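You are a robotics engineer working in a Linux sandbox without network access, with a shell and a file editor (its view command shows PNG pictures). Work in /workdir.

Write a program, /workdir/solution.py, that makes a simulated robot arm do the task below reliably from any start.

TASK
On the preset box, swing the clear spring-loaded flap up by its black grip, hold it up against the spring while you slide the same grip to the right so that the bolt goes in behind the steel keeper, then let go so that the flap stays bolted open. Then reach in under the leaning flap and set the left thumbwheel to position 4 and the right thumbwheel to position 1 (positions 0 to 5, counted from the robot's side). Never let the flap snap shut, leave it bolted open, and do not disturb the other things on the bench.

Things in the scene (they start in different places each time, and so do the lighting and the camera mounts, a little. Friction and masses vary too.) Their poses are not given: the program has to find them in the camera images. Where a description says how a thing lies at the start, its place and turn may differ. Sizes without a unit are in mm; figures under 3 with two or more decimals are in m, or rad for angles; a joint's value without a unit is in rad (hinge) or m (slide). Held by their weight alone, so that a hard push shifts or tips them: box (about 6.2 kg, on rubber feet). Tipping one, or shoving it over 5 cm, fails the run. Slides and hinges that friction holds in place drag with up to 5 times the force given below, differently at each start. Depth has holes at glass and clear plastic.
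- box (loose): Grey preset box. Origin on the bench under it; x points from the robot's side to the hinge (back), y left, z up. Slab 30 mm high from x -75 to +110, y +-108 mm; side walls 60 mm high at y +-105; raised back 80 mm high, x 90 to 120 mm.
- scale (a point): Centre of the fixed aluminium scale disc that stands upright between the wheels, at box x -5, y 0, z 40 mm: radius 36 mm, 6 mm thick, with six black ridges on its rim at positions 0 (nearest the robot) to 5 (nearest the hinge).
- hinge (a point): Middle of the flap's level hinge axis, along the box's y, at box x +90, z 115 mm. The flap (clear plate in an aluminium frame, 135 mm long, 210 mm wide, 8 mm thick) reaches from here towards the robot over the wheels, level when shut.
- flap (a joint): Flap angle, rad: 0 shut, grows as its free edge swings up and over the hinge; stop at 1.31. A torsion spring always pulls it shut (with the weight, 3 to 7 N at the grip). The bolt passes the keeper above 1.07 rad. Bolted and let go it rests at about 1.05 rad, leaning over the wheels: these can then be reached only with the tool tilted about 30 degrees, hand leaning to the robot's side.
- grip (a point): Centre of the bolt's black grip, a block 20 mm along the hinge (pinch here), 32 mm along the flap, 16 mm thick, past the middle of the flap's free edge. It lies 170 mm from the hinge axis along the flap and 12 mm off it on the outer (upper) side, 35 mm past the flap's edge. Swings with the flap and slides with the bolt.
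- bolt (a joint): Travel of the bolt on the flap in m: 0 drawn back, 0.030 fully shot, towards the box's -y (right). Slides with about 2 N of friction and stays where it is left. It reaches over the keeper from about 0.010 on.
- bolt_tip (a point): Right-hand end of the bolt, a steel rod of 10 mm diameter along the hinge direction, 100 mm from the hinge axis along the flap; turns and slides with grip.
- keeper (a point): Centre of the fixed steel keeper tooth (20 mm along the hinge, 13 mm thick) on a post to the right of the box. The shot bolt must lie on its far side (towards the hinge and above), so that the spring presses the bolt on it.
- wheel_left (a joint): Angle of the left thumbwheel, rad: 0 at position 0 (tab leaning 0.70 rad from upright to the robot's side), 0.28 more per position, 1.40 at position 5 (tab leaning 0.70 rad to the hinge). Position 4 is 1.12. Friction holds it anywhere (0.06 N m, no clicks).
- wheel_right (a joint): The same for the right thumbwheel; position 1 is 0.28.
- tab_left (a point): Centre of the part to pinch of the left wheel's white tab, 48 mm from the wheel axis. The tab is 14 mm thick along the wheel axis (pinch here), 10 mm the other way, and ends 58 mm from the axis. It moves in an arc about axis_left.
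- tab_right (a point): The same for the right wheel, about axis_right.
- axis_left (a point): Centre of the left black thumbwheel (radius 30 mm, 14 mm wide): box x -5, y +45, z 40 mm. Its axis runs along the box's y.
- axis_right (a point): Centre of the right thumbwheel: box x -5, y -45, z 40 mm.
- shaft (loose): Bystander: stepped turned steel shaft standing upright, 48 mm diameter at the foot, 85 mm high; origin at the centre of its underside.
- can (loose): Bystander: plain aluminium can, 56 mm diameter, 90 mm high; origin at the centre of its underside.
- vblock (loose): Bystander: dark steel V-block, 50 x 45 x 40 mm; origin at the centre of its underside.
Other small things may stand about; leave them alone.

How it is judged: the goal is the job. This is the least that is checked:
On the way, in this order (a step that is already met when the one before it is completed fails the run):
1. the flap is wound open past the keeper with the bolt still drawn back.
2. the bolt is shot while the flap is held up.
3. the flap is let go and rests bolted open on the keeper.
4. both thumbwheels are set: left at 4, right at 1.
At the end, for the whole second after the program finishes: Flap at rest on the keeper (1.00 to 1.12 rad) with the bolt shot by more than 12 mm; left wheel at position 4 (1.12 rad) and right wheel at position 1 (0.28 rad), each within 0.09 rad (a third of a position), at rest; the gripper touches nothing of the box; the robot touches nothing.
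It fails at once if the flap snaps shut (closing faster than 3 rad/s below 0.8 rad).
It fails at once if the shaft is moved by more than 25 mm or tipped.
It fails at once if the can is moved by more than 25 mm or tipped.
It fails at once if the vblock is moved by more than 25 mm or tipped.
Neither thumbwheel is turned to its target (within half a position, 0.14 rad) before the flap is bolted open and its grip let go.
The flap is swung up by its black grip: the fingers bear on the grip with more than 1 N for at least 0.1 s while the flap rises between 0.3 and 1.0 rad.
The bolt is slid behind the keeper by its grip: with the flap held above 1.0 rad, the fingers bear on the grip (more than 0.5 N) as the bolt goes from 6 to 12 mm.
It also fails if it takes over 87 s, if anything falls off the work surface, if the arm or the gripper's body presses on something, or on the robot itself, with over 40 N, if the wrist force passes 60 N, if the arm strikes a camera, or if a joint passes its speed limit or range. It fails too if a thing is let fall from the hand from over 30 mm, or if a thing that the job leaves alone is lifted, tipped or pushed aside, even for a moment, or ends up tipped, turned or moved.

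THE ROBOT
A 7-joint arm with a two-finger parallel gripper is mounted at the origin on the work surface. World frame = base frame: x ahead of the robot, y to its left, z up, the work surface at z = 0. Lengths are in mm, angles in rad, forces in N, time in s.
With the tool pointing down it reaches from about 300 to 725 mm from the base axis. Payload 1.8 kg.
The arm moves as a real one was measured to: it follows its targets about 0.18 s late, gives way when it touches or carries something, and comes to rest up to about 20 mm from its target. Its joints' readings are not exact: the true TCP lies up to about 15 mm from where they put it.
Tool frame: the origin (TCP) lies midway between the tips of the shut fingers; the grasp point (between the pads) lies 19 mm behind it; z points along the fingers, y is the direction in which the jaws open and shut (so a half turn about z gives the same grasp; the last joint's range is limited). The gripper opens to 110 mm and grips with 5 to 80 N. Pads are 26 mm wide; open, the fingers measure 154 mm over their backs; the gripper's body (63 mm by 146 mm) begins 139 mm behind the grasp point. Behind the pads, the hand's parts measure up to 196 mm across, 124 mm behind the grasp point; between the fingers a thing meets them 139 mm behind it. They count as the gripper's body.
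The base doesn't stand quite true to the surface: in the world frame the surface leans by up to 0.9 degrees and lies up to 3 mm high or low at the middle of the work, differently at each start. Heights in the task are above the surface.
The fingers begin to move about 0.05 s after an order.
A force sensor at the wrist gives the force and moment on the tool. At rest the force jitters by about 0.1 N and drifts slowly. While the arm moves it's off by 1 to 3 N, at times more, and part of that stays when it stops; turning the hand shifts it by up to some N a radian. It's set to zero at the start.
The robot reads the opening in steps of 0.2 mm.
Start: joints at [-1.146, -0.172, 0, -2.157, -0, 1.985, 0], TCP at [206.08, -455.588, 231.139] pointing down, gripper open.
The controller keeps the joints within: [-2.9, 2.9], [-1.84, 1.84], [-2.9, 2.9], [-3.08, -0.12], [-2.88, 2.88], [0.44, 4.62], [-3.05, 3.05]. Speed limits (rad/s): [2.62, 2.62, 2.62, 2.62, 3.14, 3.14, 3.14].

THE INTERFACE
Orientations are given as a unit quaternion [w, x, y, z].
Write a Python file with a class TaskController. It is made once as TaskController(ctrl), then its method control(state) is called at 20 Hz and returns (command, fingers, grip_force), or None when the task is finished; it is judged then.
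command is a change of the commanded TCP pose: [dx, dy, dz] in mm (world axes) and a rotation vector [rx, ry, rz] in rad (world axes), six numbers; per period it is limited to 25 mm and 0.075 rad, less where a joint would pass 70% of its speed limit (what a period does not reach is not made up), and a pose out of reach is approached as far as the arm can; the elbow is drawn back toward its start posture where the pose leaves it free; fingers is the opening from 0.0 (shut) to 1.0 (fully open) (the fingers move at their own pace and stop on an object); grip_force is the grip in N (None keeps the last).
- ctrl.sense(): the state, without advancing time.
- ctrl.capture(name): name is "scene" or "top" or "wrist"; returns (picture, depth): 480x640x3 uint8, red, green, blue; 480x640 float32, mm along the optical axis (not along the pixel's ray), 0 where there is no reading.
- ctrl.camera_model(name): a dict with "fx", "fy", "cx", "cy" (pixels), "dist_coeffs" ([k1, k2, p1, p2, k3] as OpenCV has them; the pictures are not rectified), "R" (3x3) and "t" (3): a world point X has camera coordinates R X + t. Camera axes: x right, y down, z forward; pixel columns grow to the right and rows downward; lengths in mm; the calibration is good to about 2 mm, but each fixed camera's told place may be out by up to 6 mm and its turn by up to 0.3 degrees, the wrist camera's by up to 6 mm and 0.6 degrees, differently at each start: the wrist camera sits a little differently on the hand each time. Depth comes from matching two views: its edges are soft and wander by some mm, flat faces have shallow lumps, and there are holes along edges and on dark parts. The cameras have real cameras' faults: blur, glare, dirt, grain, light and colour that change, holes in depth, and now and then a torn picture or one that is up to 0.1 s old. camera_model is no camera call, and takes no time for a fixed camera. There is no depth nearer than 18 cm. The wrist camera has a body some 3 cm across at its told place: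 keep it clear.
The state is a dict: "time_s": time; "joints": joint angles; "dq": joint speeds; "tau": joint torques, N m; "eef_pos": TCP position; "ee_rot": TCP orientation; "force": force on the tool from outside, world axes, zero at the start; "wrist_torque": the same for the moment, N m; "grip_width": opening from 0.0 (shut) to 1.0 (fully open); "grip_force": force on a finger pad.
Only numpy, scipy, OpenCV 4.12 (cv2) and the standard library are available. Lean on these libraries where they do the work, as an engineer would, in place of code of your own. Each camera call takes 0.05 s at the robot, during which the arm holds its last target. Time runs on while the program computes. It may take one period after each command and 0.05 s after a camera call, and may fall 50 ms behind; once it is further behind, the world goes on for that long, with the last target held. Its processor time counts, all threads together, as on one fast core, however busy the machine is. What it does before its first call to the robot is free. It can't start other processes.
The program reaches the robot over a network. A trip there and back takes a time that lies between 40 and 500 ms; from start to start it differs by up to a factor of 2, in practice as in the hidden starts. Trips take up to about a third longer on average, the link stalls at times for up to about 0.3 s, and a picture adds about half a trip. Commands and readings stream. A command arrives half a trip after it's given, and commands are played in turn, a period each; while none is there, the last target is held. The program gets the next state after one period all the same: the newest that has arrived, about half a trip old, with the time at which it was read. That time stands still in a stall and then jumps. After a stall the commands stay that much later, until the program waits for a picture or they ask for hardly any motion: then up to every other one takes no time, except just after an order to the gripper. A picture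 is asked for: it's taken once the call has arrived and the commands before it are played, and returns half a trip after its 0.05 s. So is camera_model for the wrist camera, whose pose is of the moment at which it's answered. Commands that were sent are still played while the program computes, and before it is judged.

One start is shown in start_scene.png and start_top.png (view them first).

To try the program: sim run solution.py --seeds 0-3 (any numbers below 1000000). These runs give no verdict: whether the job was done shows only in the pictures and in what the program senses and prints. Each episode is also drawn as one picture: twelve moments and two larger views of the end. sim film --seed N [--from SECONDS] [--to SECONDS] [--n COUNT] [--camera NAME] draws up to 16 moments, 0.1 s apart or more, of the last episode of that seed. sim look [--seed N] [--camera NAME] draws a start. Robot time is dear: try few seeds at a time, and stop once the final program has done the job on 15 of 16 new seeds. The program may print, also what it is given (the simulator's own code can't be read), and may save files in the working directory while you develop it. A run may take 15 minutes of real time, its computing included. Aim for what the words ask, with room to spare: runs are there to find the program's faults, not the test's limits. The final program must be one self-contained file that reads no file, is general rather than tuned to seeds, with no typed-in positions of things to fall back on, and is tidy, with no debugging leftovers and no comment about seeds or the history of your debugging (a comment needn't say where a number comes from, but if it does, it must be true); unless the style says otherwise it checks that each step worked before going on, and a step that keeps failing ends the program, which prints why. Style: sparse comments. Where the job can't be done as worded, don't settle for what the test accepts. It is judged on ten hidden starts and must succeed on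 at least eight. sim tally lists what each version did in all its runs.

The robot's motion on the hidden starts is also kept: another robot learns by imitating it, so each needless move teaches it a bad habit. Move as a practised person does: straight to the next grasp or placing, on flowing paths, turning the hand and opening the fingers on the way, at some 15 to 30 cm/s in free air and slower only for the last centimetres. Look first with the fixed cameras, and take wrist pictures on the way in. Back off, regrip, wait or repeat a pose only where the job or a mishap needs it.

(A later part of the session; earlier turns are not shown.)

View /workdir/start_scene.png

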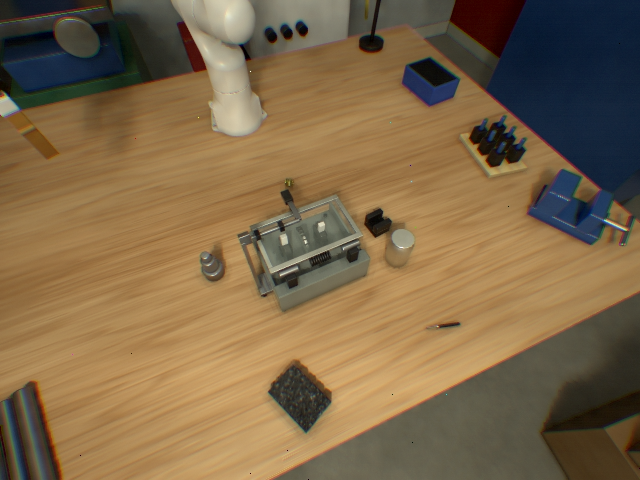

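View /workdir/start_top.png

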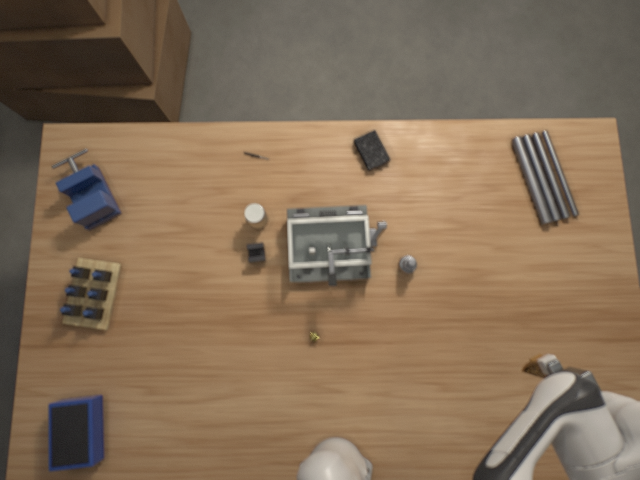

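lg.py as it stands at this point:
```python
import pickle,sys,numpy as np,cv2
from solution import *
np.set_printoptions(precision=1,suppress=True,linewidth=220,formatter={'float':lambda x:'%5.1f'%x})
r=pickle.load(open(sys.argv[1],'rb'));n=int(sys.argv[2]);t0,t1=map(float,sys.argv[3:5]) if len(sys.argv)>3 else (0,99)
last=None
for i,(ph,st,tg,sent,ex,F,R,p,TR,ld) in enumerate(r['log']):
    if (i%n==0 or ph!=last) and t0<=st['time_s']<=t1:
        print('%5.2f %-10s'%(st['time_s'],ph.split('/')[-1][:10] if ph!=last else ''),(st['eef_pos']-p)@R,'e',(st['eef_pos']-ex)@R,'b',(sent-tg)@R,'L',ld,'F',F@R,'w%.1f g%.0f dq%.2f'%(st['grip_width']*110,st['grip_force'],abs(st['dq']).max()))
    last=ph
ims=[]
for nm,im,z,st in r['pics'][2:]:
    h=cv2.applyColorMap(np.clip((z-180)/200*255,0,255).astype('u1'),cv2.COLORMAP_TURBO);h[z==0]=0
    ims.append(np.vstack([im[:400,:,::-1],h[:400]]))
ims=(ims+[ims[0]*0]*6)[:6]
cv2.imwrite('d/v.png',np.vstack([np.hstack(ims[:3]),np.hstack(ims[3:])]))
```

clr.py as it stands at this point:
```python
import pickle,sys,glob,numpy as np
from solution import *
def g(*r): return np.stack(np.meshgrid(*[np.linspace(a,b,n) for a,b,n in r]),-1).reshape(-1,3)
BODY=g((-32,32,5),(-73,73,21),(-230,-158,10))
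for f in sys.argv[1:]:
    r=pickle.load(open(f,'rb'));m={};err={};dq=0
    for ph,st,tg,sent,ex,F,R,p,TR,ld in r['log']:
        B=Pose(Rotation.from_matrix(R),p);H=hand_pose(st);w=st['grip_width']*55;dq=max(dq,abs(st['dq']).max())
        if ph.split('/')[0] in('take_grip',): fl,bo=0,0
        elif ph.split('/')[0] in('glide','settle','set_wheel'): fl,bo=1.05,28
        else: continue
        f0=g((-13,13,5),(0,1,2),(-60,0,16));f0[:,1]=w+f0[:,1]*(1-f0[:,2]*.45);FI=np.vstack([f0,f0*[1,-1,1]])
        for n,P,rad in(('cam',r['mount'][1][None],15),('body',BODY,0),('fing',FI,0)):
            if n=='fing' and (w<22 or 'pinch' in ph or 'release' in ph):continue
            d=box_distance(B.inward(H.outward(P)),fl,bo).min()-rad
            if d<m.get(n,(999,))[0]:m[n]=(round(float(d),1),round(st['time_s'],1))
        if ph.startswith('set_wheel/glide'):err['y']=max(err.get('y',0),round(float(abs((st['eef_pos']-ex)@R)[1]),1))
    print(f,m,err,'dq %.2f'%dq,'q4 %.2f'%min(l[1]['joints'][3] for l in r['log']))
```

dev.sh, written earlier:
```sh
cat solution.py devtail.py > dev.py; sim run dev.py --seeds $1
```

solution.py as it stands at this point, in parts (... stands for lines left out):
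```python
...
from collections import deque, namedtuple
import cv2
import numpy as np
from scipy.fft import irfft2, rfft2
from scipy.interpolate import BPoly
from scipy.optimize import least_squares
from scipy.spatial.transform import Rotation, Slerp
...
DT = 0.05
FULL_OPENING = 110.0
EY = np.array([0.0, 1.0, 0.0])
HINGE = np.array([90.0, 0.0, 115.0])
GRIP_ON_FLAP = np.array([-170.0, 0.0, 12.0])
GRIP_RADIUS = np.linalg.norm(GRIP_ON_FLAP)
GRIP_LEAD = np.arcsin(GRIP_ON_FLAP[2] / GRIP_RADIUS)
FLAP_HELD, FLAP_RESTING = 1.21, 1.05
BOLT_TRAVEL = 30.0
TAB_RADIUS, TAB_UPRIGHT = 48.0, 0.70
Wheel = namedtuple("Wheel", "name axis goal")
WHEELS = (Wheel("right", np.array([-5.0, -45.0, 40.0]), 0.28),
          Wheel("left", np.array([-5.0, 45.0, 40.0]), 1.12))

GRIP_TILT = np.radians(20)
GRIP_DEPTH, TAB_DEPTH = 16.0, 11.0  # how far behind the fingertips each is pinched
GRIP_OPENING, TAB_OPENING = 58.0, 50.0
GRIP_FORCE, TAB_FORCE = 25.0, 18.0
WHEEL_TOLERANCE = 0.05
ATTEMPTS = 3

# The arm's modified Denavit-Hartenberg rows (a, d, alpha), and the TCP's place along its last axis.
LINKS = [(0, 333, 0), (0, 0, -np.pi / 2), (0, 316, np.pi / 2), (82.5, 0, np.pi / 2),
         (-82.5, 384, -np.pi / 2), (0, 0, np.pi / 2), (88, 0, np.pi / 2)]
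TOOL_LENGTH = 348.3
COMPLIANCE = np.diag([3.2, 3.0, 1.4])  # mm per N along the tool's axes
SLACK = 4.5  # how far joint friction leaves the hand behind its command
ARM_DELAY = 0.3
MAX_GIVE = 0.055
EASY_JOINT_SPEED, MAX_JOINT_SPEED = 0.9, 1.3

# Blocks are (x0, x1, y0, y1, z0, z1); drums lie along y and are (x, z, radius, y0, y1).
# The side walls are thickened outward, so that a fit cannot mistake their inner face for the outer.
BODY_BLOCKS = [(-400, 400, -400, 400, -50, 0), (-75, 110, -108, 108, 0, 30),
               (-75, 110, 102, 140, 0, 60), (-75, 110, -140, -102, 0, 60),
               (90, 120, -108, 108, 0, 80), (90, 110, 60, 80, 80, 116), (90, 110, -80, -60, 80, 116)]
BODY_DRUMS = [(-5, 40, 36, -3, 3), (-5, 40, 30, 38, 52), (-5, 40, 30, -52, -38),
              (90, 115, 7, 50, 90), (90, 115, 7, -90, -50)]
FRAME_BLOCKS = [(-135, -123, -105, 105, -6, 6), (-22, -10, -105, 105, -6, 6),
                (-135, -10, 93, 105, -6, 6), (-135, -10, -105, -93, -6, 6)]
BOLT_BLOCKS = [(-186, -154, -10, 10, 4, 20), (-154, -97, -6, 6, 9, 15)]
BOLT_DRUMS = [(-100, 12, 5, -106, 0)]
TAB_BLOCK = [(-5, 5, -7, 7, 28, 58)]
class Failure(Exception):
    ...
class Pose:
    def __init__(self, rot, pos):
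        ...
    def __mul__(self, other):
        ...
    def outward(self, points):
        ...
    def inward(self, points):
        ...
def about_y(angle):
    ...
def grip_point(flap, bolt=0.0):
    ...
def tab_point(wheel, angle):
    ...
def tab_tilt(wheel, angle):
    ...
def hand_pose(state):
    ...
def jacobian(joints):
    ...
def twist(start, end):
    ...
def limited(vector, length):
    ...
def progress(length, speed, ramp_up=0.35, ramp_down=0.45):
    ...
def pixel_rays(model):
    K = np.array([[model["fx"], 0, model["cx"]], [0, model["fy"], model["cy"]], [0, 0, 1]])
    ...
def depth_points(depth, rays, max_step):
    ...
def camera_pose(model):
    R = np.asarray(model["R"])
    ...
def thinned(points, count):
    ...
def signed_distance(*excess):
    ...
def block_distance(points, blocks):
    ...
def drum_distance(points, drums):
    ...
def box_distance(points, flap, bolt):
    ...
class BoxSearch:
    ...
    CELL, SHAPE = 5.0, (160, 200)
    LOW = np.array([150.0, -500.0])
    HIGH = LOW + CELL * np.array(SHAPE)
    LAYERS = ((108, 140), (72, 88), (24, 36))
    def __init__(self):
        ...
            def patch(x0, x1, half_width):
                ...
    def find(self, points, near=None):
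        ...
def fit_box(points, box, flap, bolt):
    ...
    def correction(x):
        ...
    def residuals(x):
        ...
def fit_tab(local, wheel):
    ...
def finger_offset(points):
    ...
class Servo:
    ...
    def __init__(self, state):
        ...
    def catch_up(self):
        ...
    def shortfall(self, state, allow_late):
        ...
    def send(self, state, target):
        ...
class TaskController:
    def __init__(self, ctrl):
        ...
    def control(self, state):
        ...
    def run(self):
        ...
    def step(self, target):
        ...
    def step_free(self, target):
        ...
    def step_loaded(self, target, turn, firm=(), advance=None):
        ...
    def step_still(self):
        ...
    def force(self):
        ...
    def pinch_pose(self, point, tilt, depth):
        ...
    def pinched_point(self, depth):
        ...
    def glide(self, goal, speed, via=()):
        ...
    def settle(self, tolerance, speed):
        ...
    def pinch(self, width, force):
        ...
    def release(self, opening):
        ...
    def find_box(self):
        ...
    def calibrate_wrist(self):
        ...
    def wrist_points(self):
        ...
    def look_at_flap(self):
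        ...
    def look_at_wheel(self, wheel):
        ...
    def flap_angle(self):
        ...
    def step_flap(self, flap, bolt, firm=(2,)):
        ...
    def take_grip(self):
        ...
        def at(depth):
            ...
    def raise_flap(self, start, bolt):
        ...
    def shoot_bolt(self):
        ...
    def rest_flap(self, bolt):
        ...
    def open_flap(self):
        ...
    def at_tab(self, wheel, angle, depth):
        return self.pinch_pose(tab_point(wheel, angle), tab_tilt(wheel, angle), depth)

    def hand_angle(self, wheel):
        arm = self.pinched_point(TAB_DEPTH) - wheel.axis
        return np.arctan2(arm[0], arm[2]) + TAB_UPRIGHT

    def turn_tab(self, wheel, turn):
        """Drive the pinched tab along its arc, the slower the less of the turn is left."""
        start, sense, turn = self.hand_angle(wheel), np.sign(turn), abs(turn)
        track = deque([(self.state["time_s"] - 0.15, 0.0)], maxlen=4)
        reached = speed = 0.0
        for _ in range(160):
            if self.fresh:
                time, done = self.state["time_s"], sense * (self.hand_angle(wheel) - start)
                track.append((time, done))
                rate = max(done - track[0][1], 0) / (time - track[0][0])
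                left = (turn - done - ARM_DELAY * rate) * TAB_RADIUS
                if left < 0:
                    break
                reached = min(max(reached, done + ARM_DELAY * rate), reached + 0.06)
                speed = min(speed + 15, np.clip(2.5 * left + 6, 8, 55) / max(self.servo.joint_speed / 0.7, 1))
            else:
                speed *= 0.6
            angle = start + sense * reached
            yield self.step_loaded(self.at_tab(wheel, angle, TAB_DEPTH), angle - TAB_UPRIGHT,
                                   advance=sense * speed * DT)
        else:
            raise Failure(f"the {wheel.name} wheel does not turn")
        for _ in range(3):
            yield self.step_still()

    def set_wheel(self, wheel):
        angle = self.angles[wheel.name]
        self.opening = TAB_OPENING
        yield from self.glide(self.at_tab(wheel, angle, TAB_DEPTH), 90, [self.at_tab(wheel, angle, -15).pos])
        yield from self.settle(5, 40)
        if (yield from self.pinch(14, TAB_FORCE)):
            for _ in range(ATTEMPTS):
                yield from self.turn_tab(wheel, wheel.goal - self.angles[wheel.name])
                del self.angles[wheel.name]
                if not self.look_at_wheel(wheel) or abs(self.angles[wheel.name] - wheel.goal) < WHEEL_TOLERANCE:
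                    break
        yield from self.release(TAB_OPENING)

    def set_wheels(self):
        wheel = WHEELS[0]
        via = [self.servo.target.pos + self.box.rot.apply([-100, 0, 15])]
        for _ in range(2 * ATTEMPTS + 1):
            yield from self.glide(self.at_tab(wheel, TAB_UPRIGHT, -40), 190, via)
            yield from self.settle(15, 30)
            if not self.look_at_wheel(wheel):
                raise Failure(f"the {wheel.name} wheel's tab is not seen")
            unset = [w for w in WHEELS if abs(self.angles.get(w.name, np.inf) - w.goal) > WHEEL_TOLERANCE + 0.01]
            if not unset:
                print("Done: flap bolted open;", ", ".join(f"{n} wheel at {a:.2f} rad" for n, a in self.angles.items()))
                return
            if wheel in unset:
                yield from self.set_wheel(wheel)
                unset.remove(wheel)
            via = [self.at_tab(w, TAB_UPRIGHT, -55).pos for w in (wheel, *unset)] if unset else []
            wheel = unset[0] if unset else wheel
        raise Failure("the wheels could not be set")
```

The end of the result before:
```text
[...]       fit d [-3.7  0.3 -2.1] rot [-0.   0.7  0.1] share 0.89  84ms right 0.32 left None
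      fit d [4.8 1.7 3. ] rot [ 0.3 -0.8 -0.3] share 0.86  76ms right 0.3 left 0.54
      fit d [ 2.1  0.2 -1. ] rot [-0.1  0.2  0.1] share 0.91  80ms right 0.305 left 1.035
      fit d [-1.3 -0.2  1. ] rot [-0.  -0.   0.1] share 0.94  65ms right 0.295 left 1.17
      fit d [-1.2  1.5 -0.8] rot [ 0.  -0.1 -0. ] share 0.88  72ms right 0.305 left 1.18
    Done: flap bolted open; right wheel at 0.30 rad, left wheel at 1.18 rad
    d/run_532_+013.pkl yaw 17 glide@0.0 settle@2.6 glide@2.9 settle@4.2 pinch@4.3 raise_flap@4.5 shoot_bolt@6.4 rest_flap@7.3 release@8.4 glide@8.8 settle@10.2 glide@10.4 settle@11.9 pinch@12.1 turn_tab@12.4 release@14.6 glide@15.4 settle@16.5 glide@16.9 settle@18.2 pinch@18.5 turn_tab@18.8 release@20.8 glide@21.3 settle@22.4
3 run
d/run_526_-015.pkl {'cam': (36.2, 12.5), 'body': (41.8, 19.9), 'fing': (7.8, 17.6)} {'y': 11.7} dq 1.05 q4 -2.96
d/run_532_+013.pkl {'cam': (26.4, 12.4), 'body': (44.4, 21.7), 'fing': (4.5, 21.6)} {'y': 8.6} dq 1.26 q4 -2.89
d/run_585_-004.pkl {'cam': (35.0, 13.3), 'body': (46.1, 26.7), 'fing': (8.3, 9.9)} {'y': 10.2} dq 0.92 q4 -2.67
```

```bash
cd /workdir; python3 lg.py d/run_585_-004.pkl 3 13.3 22.1;python3 lg.py d/run_585_-004.pkl 2 25 27.1; python3 lg.py d/run_532_+013.pkl 2 18.7 21.4;  python3 lg.py d/run_526_-015.pkl 2 18 20
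```

```text
13.36 turn_tab   [  6.1 -46.2  80.3] e [ -0.4  -1.2   2.1] b [  5.8   6.6   3.8] L [ -0.1   0.0   0.0] F [ -0.2   0.4  -1.0] w11.7 g20 dq0.09
13.51            [  6.1 -46.2  80.3] e [ -0.4  -1.2   2.2] b [ -0.9   6.6   2.4] L [ -2.6   0.0   0.0] F [ -0.2  -0.4  -0.1] w11.7 g18 dq0.08
13.66            [  6.1 -46.0  80.4] e [ -0.1  -1.0   2.2] b [ -9.3   6.6   0.5] L [ -5.8   0.0   0.0] F [  0.9  -1.1  -0.6] w11.7 g18 dq0.08
13.82            [  5.9 -45.9  80.3] e [ -0.0  -0.9   2.1] b [-17.5   6.6  -1.3] L [ -8.8  -0.0   0.0] F [  3.1  -2.0  -0.2] w11.7 g18 dq0.14
13.97            [  5.8 -45.8  80.2] e [ -0.1  -0.8   2.0] b [-25.6   6.5  -3.2] L [-11.9  -0.0   0.0] F [  4.7  -2.7   1.9] w11.7 g18 dq0.12
14.11            [  4.8 -45.8  80.3] e [ -0.8  -0.8   2.1] b [-31.4   6.0  -5.6] L [-13.8  -0.2   0.1] F [  7.0  -2.7   1.8] w11.7 g18 dq0.13
14.27            [  1.1 -45.7  80.4] e [ -4.1  -0.7   2.2] b [-30.6   5.6  -8.9] L [-13.0  -0.3   0.1] F [  7.2  -2.7   2.0] w11.7 g18 dq0.17
14.42            [ -4.5 -45.6  80.3] e [ -6.5  -0.6   1.9] b [-25.4   5.4 -10.2] L [-11.0  -0.4   0.1] F [  8.4  -2.6   2.4] w11.7 g18 dq0.22
14.56            [ -9.3 -45.5  79.7] e [ -4.3  -0.5   1.7] b [-21.8   5.1 -10.2] L [ -9.8  -0.5   0.1] F [  7.7  -2.5   3.1] w11.7 g18 dq0.19
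14.72            [-12.0 -45.5  79.1] e [  1.2  -0.5   2.9] b [-23.4   5.0 -11.0] L [-10.4  -0.5   0.1] F [  7.8  -2.2   4.1] w11.7 g18 dq0.11
14.87            [-12.6 -45.5  79.0] e [  4.9  -0.5   4.1] b [-26.1   4.9 -12.4] L [-11.3  -0.6   0.1] F [  7.9  -2.4   4.4] w11.7 g18 dq0.05
15.01            [-13.4 -45.5  78.8] e [  4.9  -0.5   4.1] b [-29.0   4.6 -13.8] L [-12.3  -0.7   0.1] F [  7.4  -2.6   5.4] w11.7 g18 dq0.08
15.16            [-15.5 -45.4  78.2] e [  3.0  -0.4   3.6] b [-30.1   4.3 -14.5] L [-12.7  -0.8   0.2] F [  7.0  -2.5   5.6] w11.7 g18 dq0.10
15.32            [-18.4 -45.4  77.2] e [  0.0  -0.4   2.6] b [-30.1   4.3 -14.5] L [-12.7  -0.8   0.2] F [  6.7  -2.5   5.9] w11.7 g18 dq0.07
15.72            [-17.5 -44.9  77.9] e [ -2.2  -0.3   1.7] b [-30.1   4.2 -13.5] L [-12.7  -0.8   0.3] F [  6.8  -2.4   5.7] w11.7 g18 dq0.00
15.86            [-17.8 -44.9  77.8] e [ -2.0  -0.2   2.0] b [-31.2   4.2 -14.2] L [-13.1  -0.8   0.4] F [  6.9  -2.0   5.5] w11.7 g18 dq0.03
16.01            [-19.1 -44.9  77.2] e [ -2.0   0.0   2.0] b [-30.9   4.2 -14.3] L [-13.0  -0.8   0.4] F [  7.1  -2.3   5.4] w11.7 g18 dq0.03
16.36            [-22.7 -44.9  75.6] e [ -3.4   0.1   1.3] b [-27.1   4.1 -13.8] L [-11.7  -0.8   0.4] F [  6.8  -2.0   5.1] w11.7 g18 dq0.01
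16.51            [-22.7 -44.9  75.6] e [ -3.4   0.1   1.3] b [-25.4   4.1 -12.8] L [-11.2  -0.8   0.4] F [  6.5  -1.7   5.2] w11.7 g18 dq0.04
16.67            [-22.7 -44.9  75.6] e [ -1.6   0.1   2.3] b [-23.8   4.1 -11.9] L [-10.6  -0.8   0.4] F [  6.2  -1.6   4.6] w11.7 g18 dq0.03
16.79            [-22.6 -44.9  75.6] e [ -1.2   0.1   2.4] b [-22.2   4.1 -11.1] L [-10.0  -0.8   0.4] F [  6.0  -1.4   4.4] w11.7 g18 dq0.03
16.97            [-22.6 -45.0  75.7] e [ -1.2   0.0   2.5] b [-21.1   4.1 -10.5] L [ -9.6  -0.8   0.4] F [  5.7  -1.3   3.9] w11.7 g18 dq0.03
17.12            [-22.6 -45.0  75.7] e [ -1.2   0.0   2.5] b [-19.5   4.1  -9.6] L [ -9.0  -0.8   0.4] F [  5.5  -1.0   3.6] w11.7 g18 dq0.02
17.27            [-22.6 -45.0  75.7] e [ -1.1   0.0   2.5] b [-17.9   4.1  -8.7] L [ -8.5  -0.8   0.4] F [  5.3  -1.1   3.3] w11.7 g18 dq0.03
17.42            [-22.6 -45.0  75.7] e [ -1.1  -0.0   2.5] b [-16.3   4.1  -7.8] L [ -7.9  -0.8   0.4] F [  4.9  -0.7   3.2] w11.7 g18 dq0.03
17.57            [-22.5 -45.0  75.7] e [ -1.1  -0.0   2.5] b [-14.7   4.1  -7.0] L [ -7.3  -0.8   0.4] F [  4.7  -0.6   2.8] w11.7 g18 dq0.03
17.71            [-22.5 -45.1  75.7] e [ -1.1  -0.1   2.6] b [-13.2   4.1  -6.1] L [ -6.8  -0.8   0.4] F [  4.6  -0.6   2.5] w11.7 g18 dq0.02
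17.86            [-22.5 -45.1  75.7] e [ -1.1  -0.1   2.6] b [-11.6   4.1  -5.2] L [ -6.2  -0.8   0.4] F [  4.0  -0.3   2.4] w11.7 g18 dq0.02
18.02            [-22.5 -45.1  75.7] e [ -1.1  -0.1   2.6] b [-10.0   4.1  -4.4] L [ -5.7  -0.8   0.4] F [  3.9  -0.4   2.3] w11.7 g18 dq0.02
18.17            [-22.5 -45.1  75.8] e [ -1.1  -0.1   2.6] b [ -8.5   4.1  -3.5] L [ -5.1  -0.8   0.4] F [  3.9  -0.1   2.2] w11.7 g18 dq0.03
18.31            [-22.5 -45.1  75.8] e [ -1.1  -0.1   2.6] b [ -7.0   4.1  -2.7] L [ -4.6  -0.8   0.4] F [  3.6   0.3   2.4] w11.7 g18 dq0.03
18.47            [-22.5 -45.1  75.8] e [ -1.1  -0.1   2.6] b [ -5.5   4.1  -1.9] L [ -4.0  -0.8   0.4] F [  3.1   0.3   2.5] w11.7 g18 dq0.04
18.62            [-22.4 -45.1  75.8] e [ -1.1  -0.1   2.6] b [ -4.1   4.1  -1.1] L [ -3.5  -0.8   0.4] F [  2.4  -0.0   1.9] w11.7 g18 dq0.04
18.76            [-22.4 -45.1  75.8] e [ -1.1  -0.1   2.6] b [ -2.7   4.1  -0.3] L [ -3.0  -0.8   0.4] F [  1.7   0.1   1.8] w11.7 g18 dq0.04
18.92            [-22.4 -45.1  75.8] e [ -1.1  -0.1   2.6] b [ -1.2   4.1   0.5] L [ -2.5  -0.8   0.4] F [  1.3   0.1   1.7] w11.7 g18 dq0.04
18.97            [-22.3 -45.1  75.8] e [ -1.2  -0.1   2.5] b [ -0.3   4.1   1.0] L [ -2.2  -0.8   0.4] F [  1.1   0.4   1.5] w11.7 g18 dq0.04
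19.20            [-22.3 -45.2  75.9] e [ -1.2  -0.2   2.6] b [  0.8   4.1   1.6] L [ -1.8  -0.8   0.4] F [  0.5   0.1   1.4] w11.7 g18 dq0.04
19.36            [-22.3 -45.1  75.9] e [ -1.2  -0.1   2.6] b [  2.2   4.1   2.4] L [ -1.3  -0.8   0.4] F [  0.1   0.2   1.1] w11.7 g18 dq0.03
19.50            [-22.3 -45.1  75.9] e [ -1.2  -0.1   2.5] b [  3.6   4.1   3.1] L [ -0.8  -0.8   0.4] F [  0.1   0.2   1.1] w11.7 g18 dq0.02
19.67            [-22.3 -45.1  75.9] e [ -1.2  -0.1   2.6] b [  5.0   4.1   3.9] L [ -0.3  -0.8   0.4] F [ -0.5   0.1   1.1] w11.7 g18 dq0.04
19.81            [-22.2 -45.1  75.9] e [ -1.2  -0.1   2.6] b [  6.3   4.1   4.6] L [  0.2  -0.8   0.4] F [ -1.1   0.3   0.8] w11.7 g18 dq0.04
19.97            [-22.2 -45.2  76.0] e [ -1.2  -0.2   2.6] b [  7.7   4.1   5.3] L [  0.7  -0.8   0.4] F [ -1.5   0.2   0.7] w11.7 g18 dq0.04
20.11            [-22.2 -45.1  76.0] e [ -1.3  -0.1   2.5] b [  9.0   4.1   6.1] L [  1.1  -0.8   0.4] F [ -1.9   0.2   0.5] w11.7 g18 dq0.04
20.26            [-22.2 -45.1  76.0] e [ -1.3  -0.1   2.5] b [ 10.3   4.1   6.8] L [  1.6  -0.8   0.4] F [ -2.3   0.1   0.7] w11.7 g18 dq0.04
20.41            [-22.1 -45.2  76.0] e [ -1.3  -0.2   2.5] b [ 11.6   4.1   7.5] L [  2.1  -0.8   0.4] F [ -2.6   0.2   0.3] w11.7 g18 dq0.04
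20.56            [-22.1 -45.2  76.0] e [ -1.3  -0.2   2.5] b [ 12.8   4.1   8.1] L [  2.5  -0.8   0.4] F [ -3.0   0.3   0.2] w11.7 g18 dq0.04
20.72            [-21.9 -45.2  76.2] e [ -1.1  -0.2   2.7] b [ 13.7   4.1   8.5] L [  2.8  -0.8   0.4] F [ -2.7   0.7  -0.9] w11.7 g18 dq0.04
20.87            [-21.6 -45.2  76.3] e [ -0.9  -0.2   2.8] b [ 14.2   4.1   8.8] L [  3.0  -0.8   0.4] F [ -3.2   0.1  -0.7] w11.7 g18 dq0.04
21.02            [-21.3 -45.2  76.4] e [ -1.1  -0.2   2.7] b [ 15.1   4.1   9.2] L [  3.3  -0.8   0.4] F [ -3.7   0.6  -0.4] w11.7 g18 dq0.04
21.16            [-21.1 -45.2  76.5] e [ -1.3  -0.2   2.6] b [ 16.0   4.1   9.6] L [  3.6  -0.8   0.4] F [ -4.3   0.5  -0.6] w11.7 g18 dq0.03
21.30            [-20.9 -45.2  76.7] e [ -1.3  -0.2   2.6] b [ 16.0   4.1   9.6] L [  3.6  -0.8   0.4] F [ -4.9   0.4  -0.3] w11.7 g18 dq0.03
21.36 release    [-22.0 -45.2  75.8] e [ -1.5  -0.2   2.5] b [ 14.4   4.8   7.1] L [  0.0   0.0   0.0] F [ -5.4   0.1  -0.0] w11.7 g18 dq0.03
21.74            [-21.7 -45.2  75.9] e [ -1.2  -0.2   2.7] b [  9.1   5.6   7.4] L [  0.0   0.0   0.0] F [ -5.2   0.1  -0.1] w11.7 g18 dq0.00
21.90            [-21.8 -45.0  75.9] e [ -0.7   0.1   1.5] b [  3.7   6.5   7.7] L [  0.0   0.0   0.0] F [ -3.3  -0.9  -0.3] w11.7 g18 dq0.00
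22.00 glide      [-20.8 -44.4  76.9] e [  0.9   0.7   1.0] b [  3.5   6.4   7.7] L [  0.0   0.0   0.0] F [  0.4  -0.4   0.4] w36.8 g0 dq0.02
22.03            [-20.6 -44.0  77.2] e [  1.2   1.1   1.3] b [  3.3   6.3   8.2] L [  0.0   0.0   0.0] F [  0.3  -0.3   0.7] w43.6 g0 dq0.02
25.02 turn_tab   [ -5.5  45.8  79.8] e [ -0.1   0.8   1.6] b [  6.9   6.6   2.9] L [  0.2   0.0  -0.1] F [  2.4   1.1  -3.9] w11.7 g18 dq0.06
25.06            [ -5.3  45.8  79.6] e [  0.0   0.8   1.4] b [  8.1   6.6   3.6] L [  0.6   0.0   0.1] F [ -4.5  -1.6   5.5] w11.7 g18 dq0.06
25.06            [ -5.3  45.8  79.6] e [ -0.0   0.8   1.4] b [  9.5   6.6   4.1] L [  1.1   0.0   0.1] F [ -4.5  -1.6   5.5] w11.7 g18 dq0.06
25.27            [ -5.3  45.7  79.6] e [ -0.0   0.7   1.4] b [ 12.6   6.6   5.6] L [  2.2   0.0   0.3] F [ -3.5  -1.2   4.2] w11.7 g18 dq0.04
25.38            [ -5.2  45.7  79.6] e [ -0.2   0.7   1.4] b [ 17.9   6.6   7.9] L [  4.0   0.0   0.6] F [ -4.2  -1.1   4.1] w11.7 g18 dq0.03
25.48            [ -5.2  45.7  79.6] e [ -0.3   0.7   1.4] b [ 23.1   6.6  10.2] L [  5.9   0.0   0.8] F [ -5.1  -1.0   3.7] w11.7 g18 dq0.03
25.57            [ -5.0  45.6  79.7] e [ -0.1   0.6   1.5] b [ 27.8   6.6  11.9] L [  7.5   0.0   0.9] F [ -5.0  -0.1   1.5] w11.7 g18 dq0.03
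25.68            [ -4.6  45.5  79.8] e [  0.2   0.5   1.6] b [ 32.4   6.6  13.2] L [  9.2   0.0   0.9] F [ -5.7  -0.0   0.6] w11.7 g18 dq0.07
25.78            [ -3.0  45.5  80.0] e [  1.7   0.5   1.7] b [ 33.8   6.6  12.3] L [  9.8   0.0   0.9] F [ -6.2   0.3  -0.1] w11.7 g18 dq0.12
25.88            [ -0.5  45.4  80.1] e [  3.7   0.4   1.8] b [ 32.3   6.6  10.0] L [  9.6   0.0   0.9] F [ -6.6   0.0  -0.4] w11.7 g18 dq0.15
25.98            [  2.8  45.3  80.1] e [  5.7   0.3   1.7] b [ 29.0   6.6   7.5] L [  8.7   0.0   0.9] F [ -7.3  -0.3  -0.5] w11.7 g18 dq0.16
26.07            [  6.4  45.2  79.8] e [  5.4   0.2   1.3] b [ 25.9   6.6   5.8] L [  7.8   0.0   0.9] F [ -8.7  -0.4   0.9] w11.7 g18 dq0.10
26.18            [ 10.7  45.1  79.1] e [  4.6   0.1   1.0] b [ 23.2   6.6   4.8] L [  6.9   0.0   0.9] F [ -8.6  -0.5   1.2] w11.7 g18 dq0.10
26.27            [ 14.3  45.1  78.2] e [  3.1   0.1   1.0] b [ 23.2   6.6   4.8] L [  6.9   0.0   0.9] F [ -8.6  -0.7   2.3] w11.7 g18 dq0.09
26.33 release    [ 16.9  45.4  79.1] e [ -2.5   0.0   2.5] b [ 17.7   6.6   4.6] L [  0.0   0.0   0.0] F [ -7.4  -1.0   3.6] w11.7 g18 dq0.09
26.66            [ 21.8  45.3  77.2] e [  2.4  -0.0   0.6] b [ 14.3   6.6   5.2] L [  0.0   0.0   0.0] F [ -7.7  -1.1   3.8] w11.7 g18 dq0.02
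26.76            [ 21.7  45.3  77.2] e [  2.3   0.0   0.6] b [  7.5   6.6   6.2] L [  0.0   0.0   0.0] F [ -7.1  -1.2   3.5] w11.7 g18 dq0.01
26.87            [ 21.7  45.5  77.2] e [  1.3   0.2   0.3] b [  4.1   6.6   6.7] L [  0.0   0.0   0.0] F [ -3.5  -1.5   1.6] w12.2 g6 dq0.04
26.97 glide      [ 22.4  45.7  77.8] e [  0.9   0.4   0.5] b [  3.9   6.5   6.7] L [  0.0   0.0   0.0] F [ -0.1  -0.1   0.8] w39.1 g0 dq0.04
27.07            [ 21.9  46.6  77.9] e [  0.5   1.3   0.6] b [  1.8   6.2   8.4] L [  0.0   0.0   0.0] F [ -0.5   0.5   0.7] w48.8 g0 dq0.05
18.75 turn_tab   [ -6.8  45.0  76.9] e [  0.2  -0.0  -1.1] b [  7.1  -4.9   1.4] L [  0.2   0.3   0.1] F [ -4.5   7.9   3.0] w11.7 g20 dq0.13
18.86            [ -6.5  45.3  77.1] e [  0.5   0.3  -0.9] b [ 10.0  -4.9   2.5] L [  1.2   0.3   0.1] F [ -2.9   1.1   1.0] w11.7 g18 dq0.00
18.95            [ -6.5  45.3  77.1] e [  0.5   0.3  -0.8] b [ 15.1  -4.9   4.4] L [  3.0   0.3   0.1] F [ -3.0   0.9   0.7] w11.7 g18 dq0.03
19.05            [ -6.3  45.2  77.2] e [  0.2   0.2  -0.8] b [ 20.4  -4.9   6.3] L [  4.9   0.3   0.1] F [ -5.3   2.0   0.0] w11.7 g18 dq0.09
19.15            [ -5.0  45.1  77.5] e [  1.1   0.1  -0.6] b [ 22.0  -4.7   6.2] L [  5.6   0.4   0.1] F [ -6.0   2.4  -0.5] w11.7 g18 dq0.34
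19.25            [ -2.7  45.2  77.8] e [  3.3   0.2  -0.3] b [ 21.4  -4.7   4.9] L [  5.5   0.4   0.1] F [ -6.5   1.8   0.5] w11.7 g18 dq0.43
19.35            [ -0.7  45.3  77.9] e [  4.6   0.3  -0.3] b [ 23.5  -4.7   5.0] L [  6.4   0.4   0.1] F [ -7.1   1.7   1.6] w11.7 g18 dq0.23
19.46            [  1.1  45.4  78.0] e [  2.8   0.4  -0.5] b [ 27.6  -4.7   5.8] L [  8.0   0.4   0.1] F [ -7.9   1.7   1.8] w11.7 g18 dq0.07
19.55            [  3.7  45.3  77.9] e [  0.6   0.3  -0.5] b [ 25.6  -4.7   4.0] L [  7.6   0.4   0.1] F [ -7.3   1.6   1.7] w11.7 g18 dq0.10
19.65            [  7.1  45.2  77.6] e [  2.0   0.2  -0.7] b [ 20.8  -4.7   2.0] L [  6.1   0.4   0.1] F [ -7.6   1.8   2.0] w11.7 g18 dq0.11
19.75            [ 10.7  45.2  77.0] e [  3.7   0.2  -1.1] b [ 17.8  -4.7   1.2] L [  5.0   0.4   0.1] F [ -7.9   1.7   2.6] w11.7 g18 dq0.13
19.86            [ 14.4  45.1  76.1] e [  3.2   0.1  -1.2] b [ 17.8  -4.7   1.2] L [  5.0   0.4   0.1] F [ -7.1   1.2   3.6] w11.7 g18 dq0.30
20.17            [ 18.0  44.4  75.1] e [  0.8  -0.2  -0.7] b [ 16.1  -4.8   1.2] L [  4.3   0.4   0.1] F [ -7.2   1.7   3.9] w11.7 g18 dq0.03
20.26            [ 18.2  44.4  75.0] e [  1.0  -0.2  -0.8] b [ 15.8  -4.8   1.1] L [  4.2   0.4   0.1] F [ -7.5   1.6   3.8] w11.7 g18 dq0.02
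20.36            [ 18.2  44.4  75.0] e [  1.2  -0.4  -0.8] b [ 17.1  -4.8   1.0] L [  4.8   0.4   0.1] F [ -7.6   1.7   3.9] w11.7 g18 dq0.07
20.46            [ 18.4  44.4  74.9] e [ -0.4  -0.5  -0.1] b [ 18.2  -4.8   1.0] L [  5.3   0.4   0.1] F [ -7.4   1.6   3.9] w11.7 g18 dq0.09
20.56            [ 19.0  44.4  74.7] e [ -1.0  -0.6   0.2] b [ 18.9  -4.8   1.0] L [  5.7   0.4   0.1] F [ -7.5   1.8   4.0] w11.7 g18 dq0.09
20.66            [ 19.7  44.4  74.4] e [ -0.5  -0.6  -0.0] b [ 18.9  -4.8   1.0] L [  5.7   0.4   0.1] F [ -7.8   1.5   3.8] w11.7 g18 dq0.09
20.75 release    [ 21.8  44.5  73.1] e [ -0.1  -0.7  -0.2] b [ 15.4  -4.5   2.2] L [  0.0   0.0   0.0] F [ -7.2   1.9   4.0] w11.7 g18 dq0.09
21.04            [ 23.0  44.5  72.5] e [  1.1  -0.7  -0.8] b [  9.9  -5.2   3.6] L [  0.0   0.0   0.0] F [ -7.5   2.0   3.8] w11.7 g18 dq0.02
21.13            [ 23.0  44.4  72.5] e [  1.1  -0.8  -0.8] b [  4.3  -5.9   5.0] L [  0.0   0.0   0.0] F [ -7.2   2.2   3.9] w11.7 g18 dq0.04
21.24            [ 23.2  44.1  72.7] e [  0.7  -0.6  -0.2] b [  4.3  -5.9   5.0] L [  0.0   0.0   0.0] F [ -0.7   1.2  -0.0] w20.9 g0 dq0.08
21.29 glide      [ 23.3  43.1  73.0] e [  0.7  -1.4   0.2] b [  4.1  -5.7   5.0] L [  0.0   0.0   0.0] F [ -0.6   0.5   0.3] w37.1 g0 dq0.09
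21.35            [ 23.1  41.4  73.0] e [  0.4  -3.1   0.3] b [  3.6  -5.3   5.5] L [  0.0   0.0   0.0] F [ -0.5   0.6  -0.7] w46.3 g0 dq0.10
18.05            [-10.0  45.9  79.3] e [  1.0   0.9   2.1] b [  6.6   7.2   3.0] L [  0.0   0.0   0.0] F [ -0.2  -0.2   0.7] w24.1 g0 dq0.02
18.09 turn_tab   [ -9.9  45.2  79.3] e [  1.1   0.2   2.2] b [  5.8   5.9   3.0] L [ -0.3  -0.4   0.2] F [ -3.1 -10.6   5.7] w11.7 g20 dq0.12
18.15            [ -9.7  44.4  79.3] e [  1.3  -0.6   2.2] b [  6.6   5.8   3.7] L [ -0.1  -0.4   0.4] F [ -3.8  -2.3   5.8] w11.7 g18 dq0.01
18.24            [ -9.6  44.4  79.3] e [  1.4  -0.6   2.2] b [ 10.9   5.7   6.1] L [  1.4  -0.5   0.8] F [ -4.6  -2.3   5.3] w11.7 g18 dq0.00
18.33            [ -9.6  44.4  79.3] e [  0.7  -0.6   2.0] b [ 16.0   5.7   8.8] L [  3.2  -0.5   1.3] F [ -4.7  -2.3   5.3] w11.7 g18 dq0.00
18.38            [ -9.6  44.4  79.4] e [ -0.3  -0.6   1.9] b [ 20.1   5.6  10.8] L [  4.6  -0.5   1.5] F [ -5.6  -2.2   5.0] w11.7 g18 dq0.00
18.55            [ -9.2  44.2  79.6] e [ -0.4  -0.8   2.0] b [ 24.5   5.6  12.9] L [  6.1  -0.5   1.7] F [ -7.8  -0.4   3.0] w11.7 g18 dq0.03
18.64            [ -8.6  44.3  79.7] e [  0.0  -0.7   2.1] b [ 28.3   5.6  14.4] L [  7.4  -0.5   2.0] F [ -8.3  -0.9   2.8] w11.7 g18 dq0.07
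18.74            [ -7.5  44.2  79.9] e [  1.1  -0.8   2.3] b [ 30.9   5.6  14.8] L [  8.3  -0.5   2.1] F [ -8.2  -1.3   2.4] w11.7 g18 dq0.10
18.84            [ -5.6  44.1  80.3] e [  2.5  -0.9   2.5] b [ 32.5   5.6  14.3] L [  8.9  -0.5   2.1] F [ -8.8  -1.3   1.4] w11.7 g18 dq0.13
18.95            [ -2.5  43.8  80.7] e [  4.0  -1.2   2.6] b [ 32.1   5.6  12.5] L [  8.8  -0.5   2.1] F [ -8.8  -0.4   0.9] w11.7 g18 dq0.17
19.05            [  1.7  43.7  80.8] e [  5.4  -1.3   2.5] b [ 29.9   5.6  10.5] L [  8.2  -0.5   2.1] F [ -9.7  -1.0   2.7] w11.7 g18 dq0.33
19.15            [  6.9  43.4  80.4] e [  6.8  -1.6   2.0] b [ 24.7   5.6   8.3] L [  6.3  -0.5   2.1] F [ -9.4  -1.3   3.1] w11.7 g18 dq0.57
19.25            [ 12.5  43.2  79.3] e [  7.6  -1.8   1.1] b [ 24.7   5.6   8.3] L [  6.3  -0.5   2.1] F [ -9.7  -1.0   3.7] w11.7 g18 dq0.82
19.34 release    [ 18.3  45.2  81.5] e [  0.9  -2.1   1.7] b [ 15.5   7.9   8.7] L [  0.0   0.0   0.0] F [ -8.1  -1.8   4.0] w11.7 g18 dq1.05
19.71            [ 25.5  44.8  78.1] e [  8.1  -2.5  -1.7] b [ 10.0   7.5   7.8] L [  0.0   0.0   0.0] F [ -8.4  -2.1   4.3] w11.7 g18 dq0.02
19.80            [ 25.5  44.8  78.1] e [  8.1  -2.5  -1.7] b [  4.5   7.2   6.9] L [  0.0   0.0   0.0] F [ -8.0  -1.7   3.6] w11.7 g18 dq0.04
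19.91            [ 25.9  45.1  79.0] e [  4.0  -0.5  -0.1] b [  4.5   7.2   6.9] L [  0.0   0.0   0.0] F [ -0.2  -0.9   0.6] w23.1 g0 dq0.30
19.95 glide      [ 26.4  45.9  79.8] e [  2.4   1.1   1.0] b [  4.1   7.0   6.9] L [  0.0   0.0   0.0] F [ -0.2  -1.1   0.7] w37.1 g0 dq0.33
20.00            [ 26.7  47.3  80.8] e [  2.8   2.4   2.0] b [  3.2   6.7   7.1] L [  0.0   0.0   0.0] F [  0.1  -0.5   0.5] w45.5 g0 dq0.35
```

```bash
cd /workdir; python3 - <<'E'
s=open('solution.py').read()
def rep(a,b):
    global s
    assert s.count(a)==1,(s.count(a),a);s=s.replace(a,b)
def span(a,b,new):
    global s
    i=s.index(a);j=s.index(b,i);s=s[:i]+new+s[j:]
span("    def turn_tab(self","    def set_wheels(self",'''    def turn_tab(self, wheel, short):
        """Drive the pinched tab to within `short` of its goal, the slower the less of the turn is left."""
        turn = wheel.goal - self.angles.pop(wheel.name)
        start, sense, turn = self.hand_angle(wheel), np.sign(turn), abs(turn)
        if turn < max(short, 0.025):
            return
        # The arm has to be wound up against the wheel's friction before anything moves.
        wind_up = 0.0 if sense * self.load[0] > 0 else 8 + 2.5 * abs(self.load[0])
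        track = deque([(self.state["time_s"] - 0.15, 0.0)], maxlen=4)
        reached = speed = 0.0
        for _ in range(160):
            if self.fresh:
                time, done = self.state["time_s"], sense * (self.hand_angle(wheel) - start)
                track.append((time, done))
                coming = done + ARM_DELAY * max(done - track[0][1], 0) / (time - track[0][0])
                if (coming > turn - short) if short else (done > turn - 0.015):
                    return
                reached = min(max(reached, coming), reached + 0.04, turn)
                speed = min(7 + 1.3 * (turn - coming) * TAB_RADIUS, 50) if coming < turn else 0.0
                speed /= max(self.servo.joint_speed / 0.7, 1)
            else:
                speed *= 0.6
            extra = min(wind_up, 2.0)
            wind_up -= extra
            angle = start + sense * reached
            yield self.step_loaded(self.at_tab(wheel, angle, TAB_DEPTH), angle - TAB_UPRIGHT,
                                   advance=sense * (speed * DT + extra))
        raise Failure(f"the {wheel.name} wheel does not turn")

    def set_wheel(self, wheel):
        angle = self.angles[wheel.name]
        self.opening = TAB_OPENING
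        yield from self.glide(self.at_tab(wheel, angle, TAB_DEPTH), 90, [self.at_tab(wheel, angle, -15).pos])
        yield from self.settle(5, 40)
        if (yield from self.pinch(14, TAB_FORCE)):
            yield from self.turn_tab(wheel, short=0.08)
            if self.look_at_wheel(wheel):
                yield from self.turn_tab(wheel, short=0.0)
        yield from self.release(TAB_OPENING)

''')
rep("WHEEL_TOLERANCE + 0.01","WHEEL_TOLERANCE");rep("WHEEL_TOLERANCE = 0.05","WHEEL_TOLERANCE = 0.06")
rep("ARM_DELAY = 0.3","ARM_DELAY = 0.35")
open('solution.py','w').write(s)
E
mv d/run* d/old; bash dev.sh 0,2,5,6 | grep -v drawn; python3 clr.py d/run*
```

```text
seed 0: ran (37.2 s, 0.98 s of it while the program computed)
  peaks (forces smoothed over 0.04 s; joint_speed as a share of its limit): {'wrist_N': 11.42, 'joint_speed': 0.66}
  printed:
      fit d [ 1.4 -2.2  0.2] rot [ 0.1 -0.7 -0.8] share 0.91  80ms
      fit d [-2.6  4.  -1.1] rot [0.1 0.3 0.3] share 0.88  76ms right 0.765 left 0.445
      fit d [-2.5  1.2 -1.2] rot [0.1 0.2 0.2] share 0.91  72ms right 0.45 left None
      fit d [4.3 0.2 0.7] rot [ 0.1 -0.2 -0.1] share 0.88  70ms right 0.27 left 0.45
      fit d [ 0.8 -1.4 -2.4] rot [0.1 0.2 0.2] share 0.91  68ms right 0.275 left 0.86
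      fit d [-1.7  0.6  2. ] rot [-0.1 -0.3 -0. ] share 0.87  74ms right 0.27 left 1.225
      fit d [-3.4 -0.5 -1.1] rot [0.1 0.2 0.2] share 0.94  72ms right 0.275 left 1.08
      fit d [3.3 1.3 1.4] rot [-0.  -0.  -0.1] share 0.88  92ms right 0.265 left 1.33
      fit d [-2.7 -1.3 -1.2] rot [0.1 0.2 0.1] share 0.95  72ms right 0.265 left 1.185
      fit d [2.5 0.7 1.1] rot [-0.1 -0.1 -0.2] share 0.88  92ms right 0.265 left 1.095
    Done: flap bolted open; right wheel at 0.26 rad, left wheel at 1.09 rad
    d/run_527_-014.pkl yaw -12 glide@0.0 settle@2.7 glide@3.0 settle@4.2 pinch@4.4 raise_flap@4.6 shoot_bolt@6.5 rest_flap@7.7 release@8.8 glide@9.1 settle@10.6 glide@10.8 settle@12.0 pinch@12.2 turn_tab@12.4 release@15.8 glide@16.1 settle@17.2 glide@17.6 settle@18.9 pinch@19.1 turn_tab@19.5 release@21.1 glide@21.4 settle@23.0 glide@23.4 settle@25.0 pinch@25.5 turn_tab@26.0 release@27.4 glide@28.0 settle@29.5 glide@29.9 settle@31.8 pinch@32.0 turn_tab@32.4 release@33.5 glide@33.9 settle@35.1
seed 2: ran (25.87 s, 0.65 s of it while the program computed)
  peaks (forces smoothed over 0.04 s; joint_speed as a share of its limit): {'wrist_N': 10.61, 'joint_speed': 0.3}
  printed:
      fit d [ 0.8 -1.8  0.6] rot [ 0.  -1.1 -0. ] share 0.89  80ms
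      fit d [-5.2  4.4 -1.8] rot [0.3 0.7 0.4] share 0.86  76ms right 0.825 left 0.57
      fit d [-2.8 -0.6 -1.3] rot [-0.   0.1  0. ] share 0.90  72ms right 0.45 left None
      fit d [ 5.4 -1.1  2.1] rot [ 0.2 -0.3 -0.3] share 0.87  78ms right 0.275 left 0.58
      fit d [-0.2  0.6 -1.2] rot [0.  0.1 0.2] share 0.91  56ms right 0.265 left 0.955
      fit d [-0.9  0.1  0.9] rot [ 0. -0. -0.] share 0.86  78ms right 0.27 left 1.165
    Done: flap bolted open; right wheel at 0.27 rad, left wheel at 1.16 rad
    d/run_585_-004.pkl yaw -30 glide@0.0 settle@3.0 glide@3.7 settle@4.9 pinch@5.1 raise_flap@5.5 shoot_bolt@7.3 rest_flap@8.4 release@9.4 glide@9.9 settle@11.3 glide@11.6 settle@13.0 pinch@13.1 turn_tab@13.4 release@16.5 glide@17.0 settle@18.0 glide@18.5 settle@19.8 pinch@20.2 turn_tab@20.6 release@22.6 glide@23.0 settle@23.8
seed 5: ran (32.22 s, 0.62 s of it while the program computed)
  peaks (forces smoothed over 0.04 s; joint_speed as a share of its limit): {'wrist_N': 12.21, 'joint_speed': 0.67}
  printed:
      fit d [ 3.9 -0.8  0.4] rot [-0.2 -0.9 -1. ] share 0.93  76ms
      fit d [-0.3  3.3 -0.9] rot [0.1 0.1 0.6] share 0.87  72ms right 1.025 left 0.41
      fit d [-1.6  3.  -0.3] rot [ 0.4  0.3 -0. ] share 0.88  72ms right 0.39 left None
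      fit d [ 2.1 -3.1  1. ] rot [-0.  -0.1 -0.1] share 0.87  71ms right 0.235 left 0.385
      fit d [ 1.4  3.3 -0.4] rot [0.1 0.  0.2] share 0.91  71ms right 0.25 left 0.92
      fit d [-2.6  0.  -0.6] rot [ 0.  -0.1 -0.1] share 0.87  80ms right 0.245 left 1.19
      fit d [ 0.8 -0.8  0.4] rot [-0.1  0.1  0. ] share 0.89  104ms right 0.245 left 1.205
      fit d [-0.4  0.6  0.4] rot [-0.  -0.   0.1] share 0.87  76ms right 0.25 left 1.095
    Done: flap bolted open; right wheel at 0.25 rad, left wheel at 1.09 rad
    d/run_524_+118.pkl yaw 15 glide@0.0 settle@3.1 glide@3.5 settle@4.8 pinch@4.9 raise_flap@5.2 shoot_bolt@7.0 rest_flap@8.1 release@9.3 glide@9.8 settle@11.2 glide@11.5 settle@13.0 pinch@13.2 turn_tab@13.5 release@16.7 glide@17.1 settle@18.3 glide@18.5 settle@19.7 pinch@20.0 turn_tab@20.3 release@22.2 glide@22.6 settle@24.0 glide@24.3 settle@25.7 pinch@26.0 turn_tab@26.2 release@28.5 glide@29.0 settle@30.1
seed 6: ran (26.49 s, 0.54 s of it while the program computed)
  peaks (forces smoothed over 0.04 s; joint_speed as a share of its limit): {'wrist_N': 11.68, 'joint_speed': 0.36}
  printed:
      fit d [-1.3  0.4  0.1] rot [-0.7 -0.3  0.4] share 0.91  76ms
      fit d [-4.2  4.5 -2.5] rot [0.3 0.5 0.8] share 0.89  80ms right 1.175 left 0.28
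      fit d [-4.1  0.  -1.6] rot [-0.   0.6  0.3] share 0.88  80ms right 0.37 left 0.27
      fit d [6.3 0.8 1.9] rot [ 0.2 -0.6 -0.3] share 0.86  76ms right 0.27 left 0.26
      fit d [ 1.2 -1.2 -1. ] rot [ 0.1  0.1 -0. ] share 0.93  64ms right 0.275 left 0.89
      fit d [-2.6  0.3  1. ] rot [-0.1  0.3  0. ] share 0.86  76ms right 0.265 left 1.14
    Done: flap bolted open; right wheel at 0.26 rad, left wheel at 1.14 rad
    d/run_589_-046.pkl yaw -17 glide@0.0 settle@2.8 glide@3.3 settle@4.6 pinch@4.9 raise_flap@5.2 shoot_bolt@7.1 rest_flap@8.2 release@9.2 glide@9.6 settle@11.0 glide@11.3 settle@12.9 pinch@13.2 turn_tab@13.6 release@16.7 glide@17.2 settle@18.3 glide@18.8 settle@20.1 pinch@20.4 turn_tab@20.8 release@23.2 glide@23.6 settle@24.4
4 run
d/run_524_+118.pkl {'cam': (35.2, 13.6), 'body': (44.5, 23.2), 'fing': (6.0, 25.8)} {'y': 7.7} dq 1.75 q4 -2.90
d/run_527_-014.pkl {'cam': (36.2, 12.5), 'body': (31.8, 28.0), 'fing': (-1.1, 25.1)} {'y': 16.1} dq 1.72 q4 -2.96
d/run_585_-004.pkl {'cam': (35.0, 13.3), 'body': (44.0, 22.8), 'fing': (7.1, 20.0)} {'y': 9.1} dq 0.92 q4 -2.67
d/run_589_-046.pkl {'cam': (23.4, 14.0), 'body': (40.2, 23.9), 'fing': (7.9, 9.6)} {'y': 8.6} dq 1.12 q4 -2.69
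```

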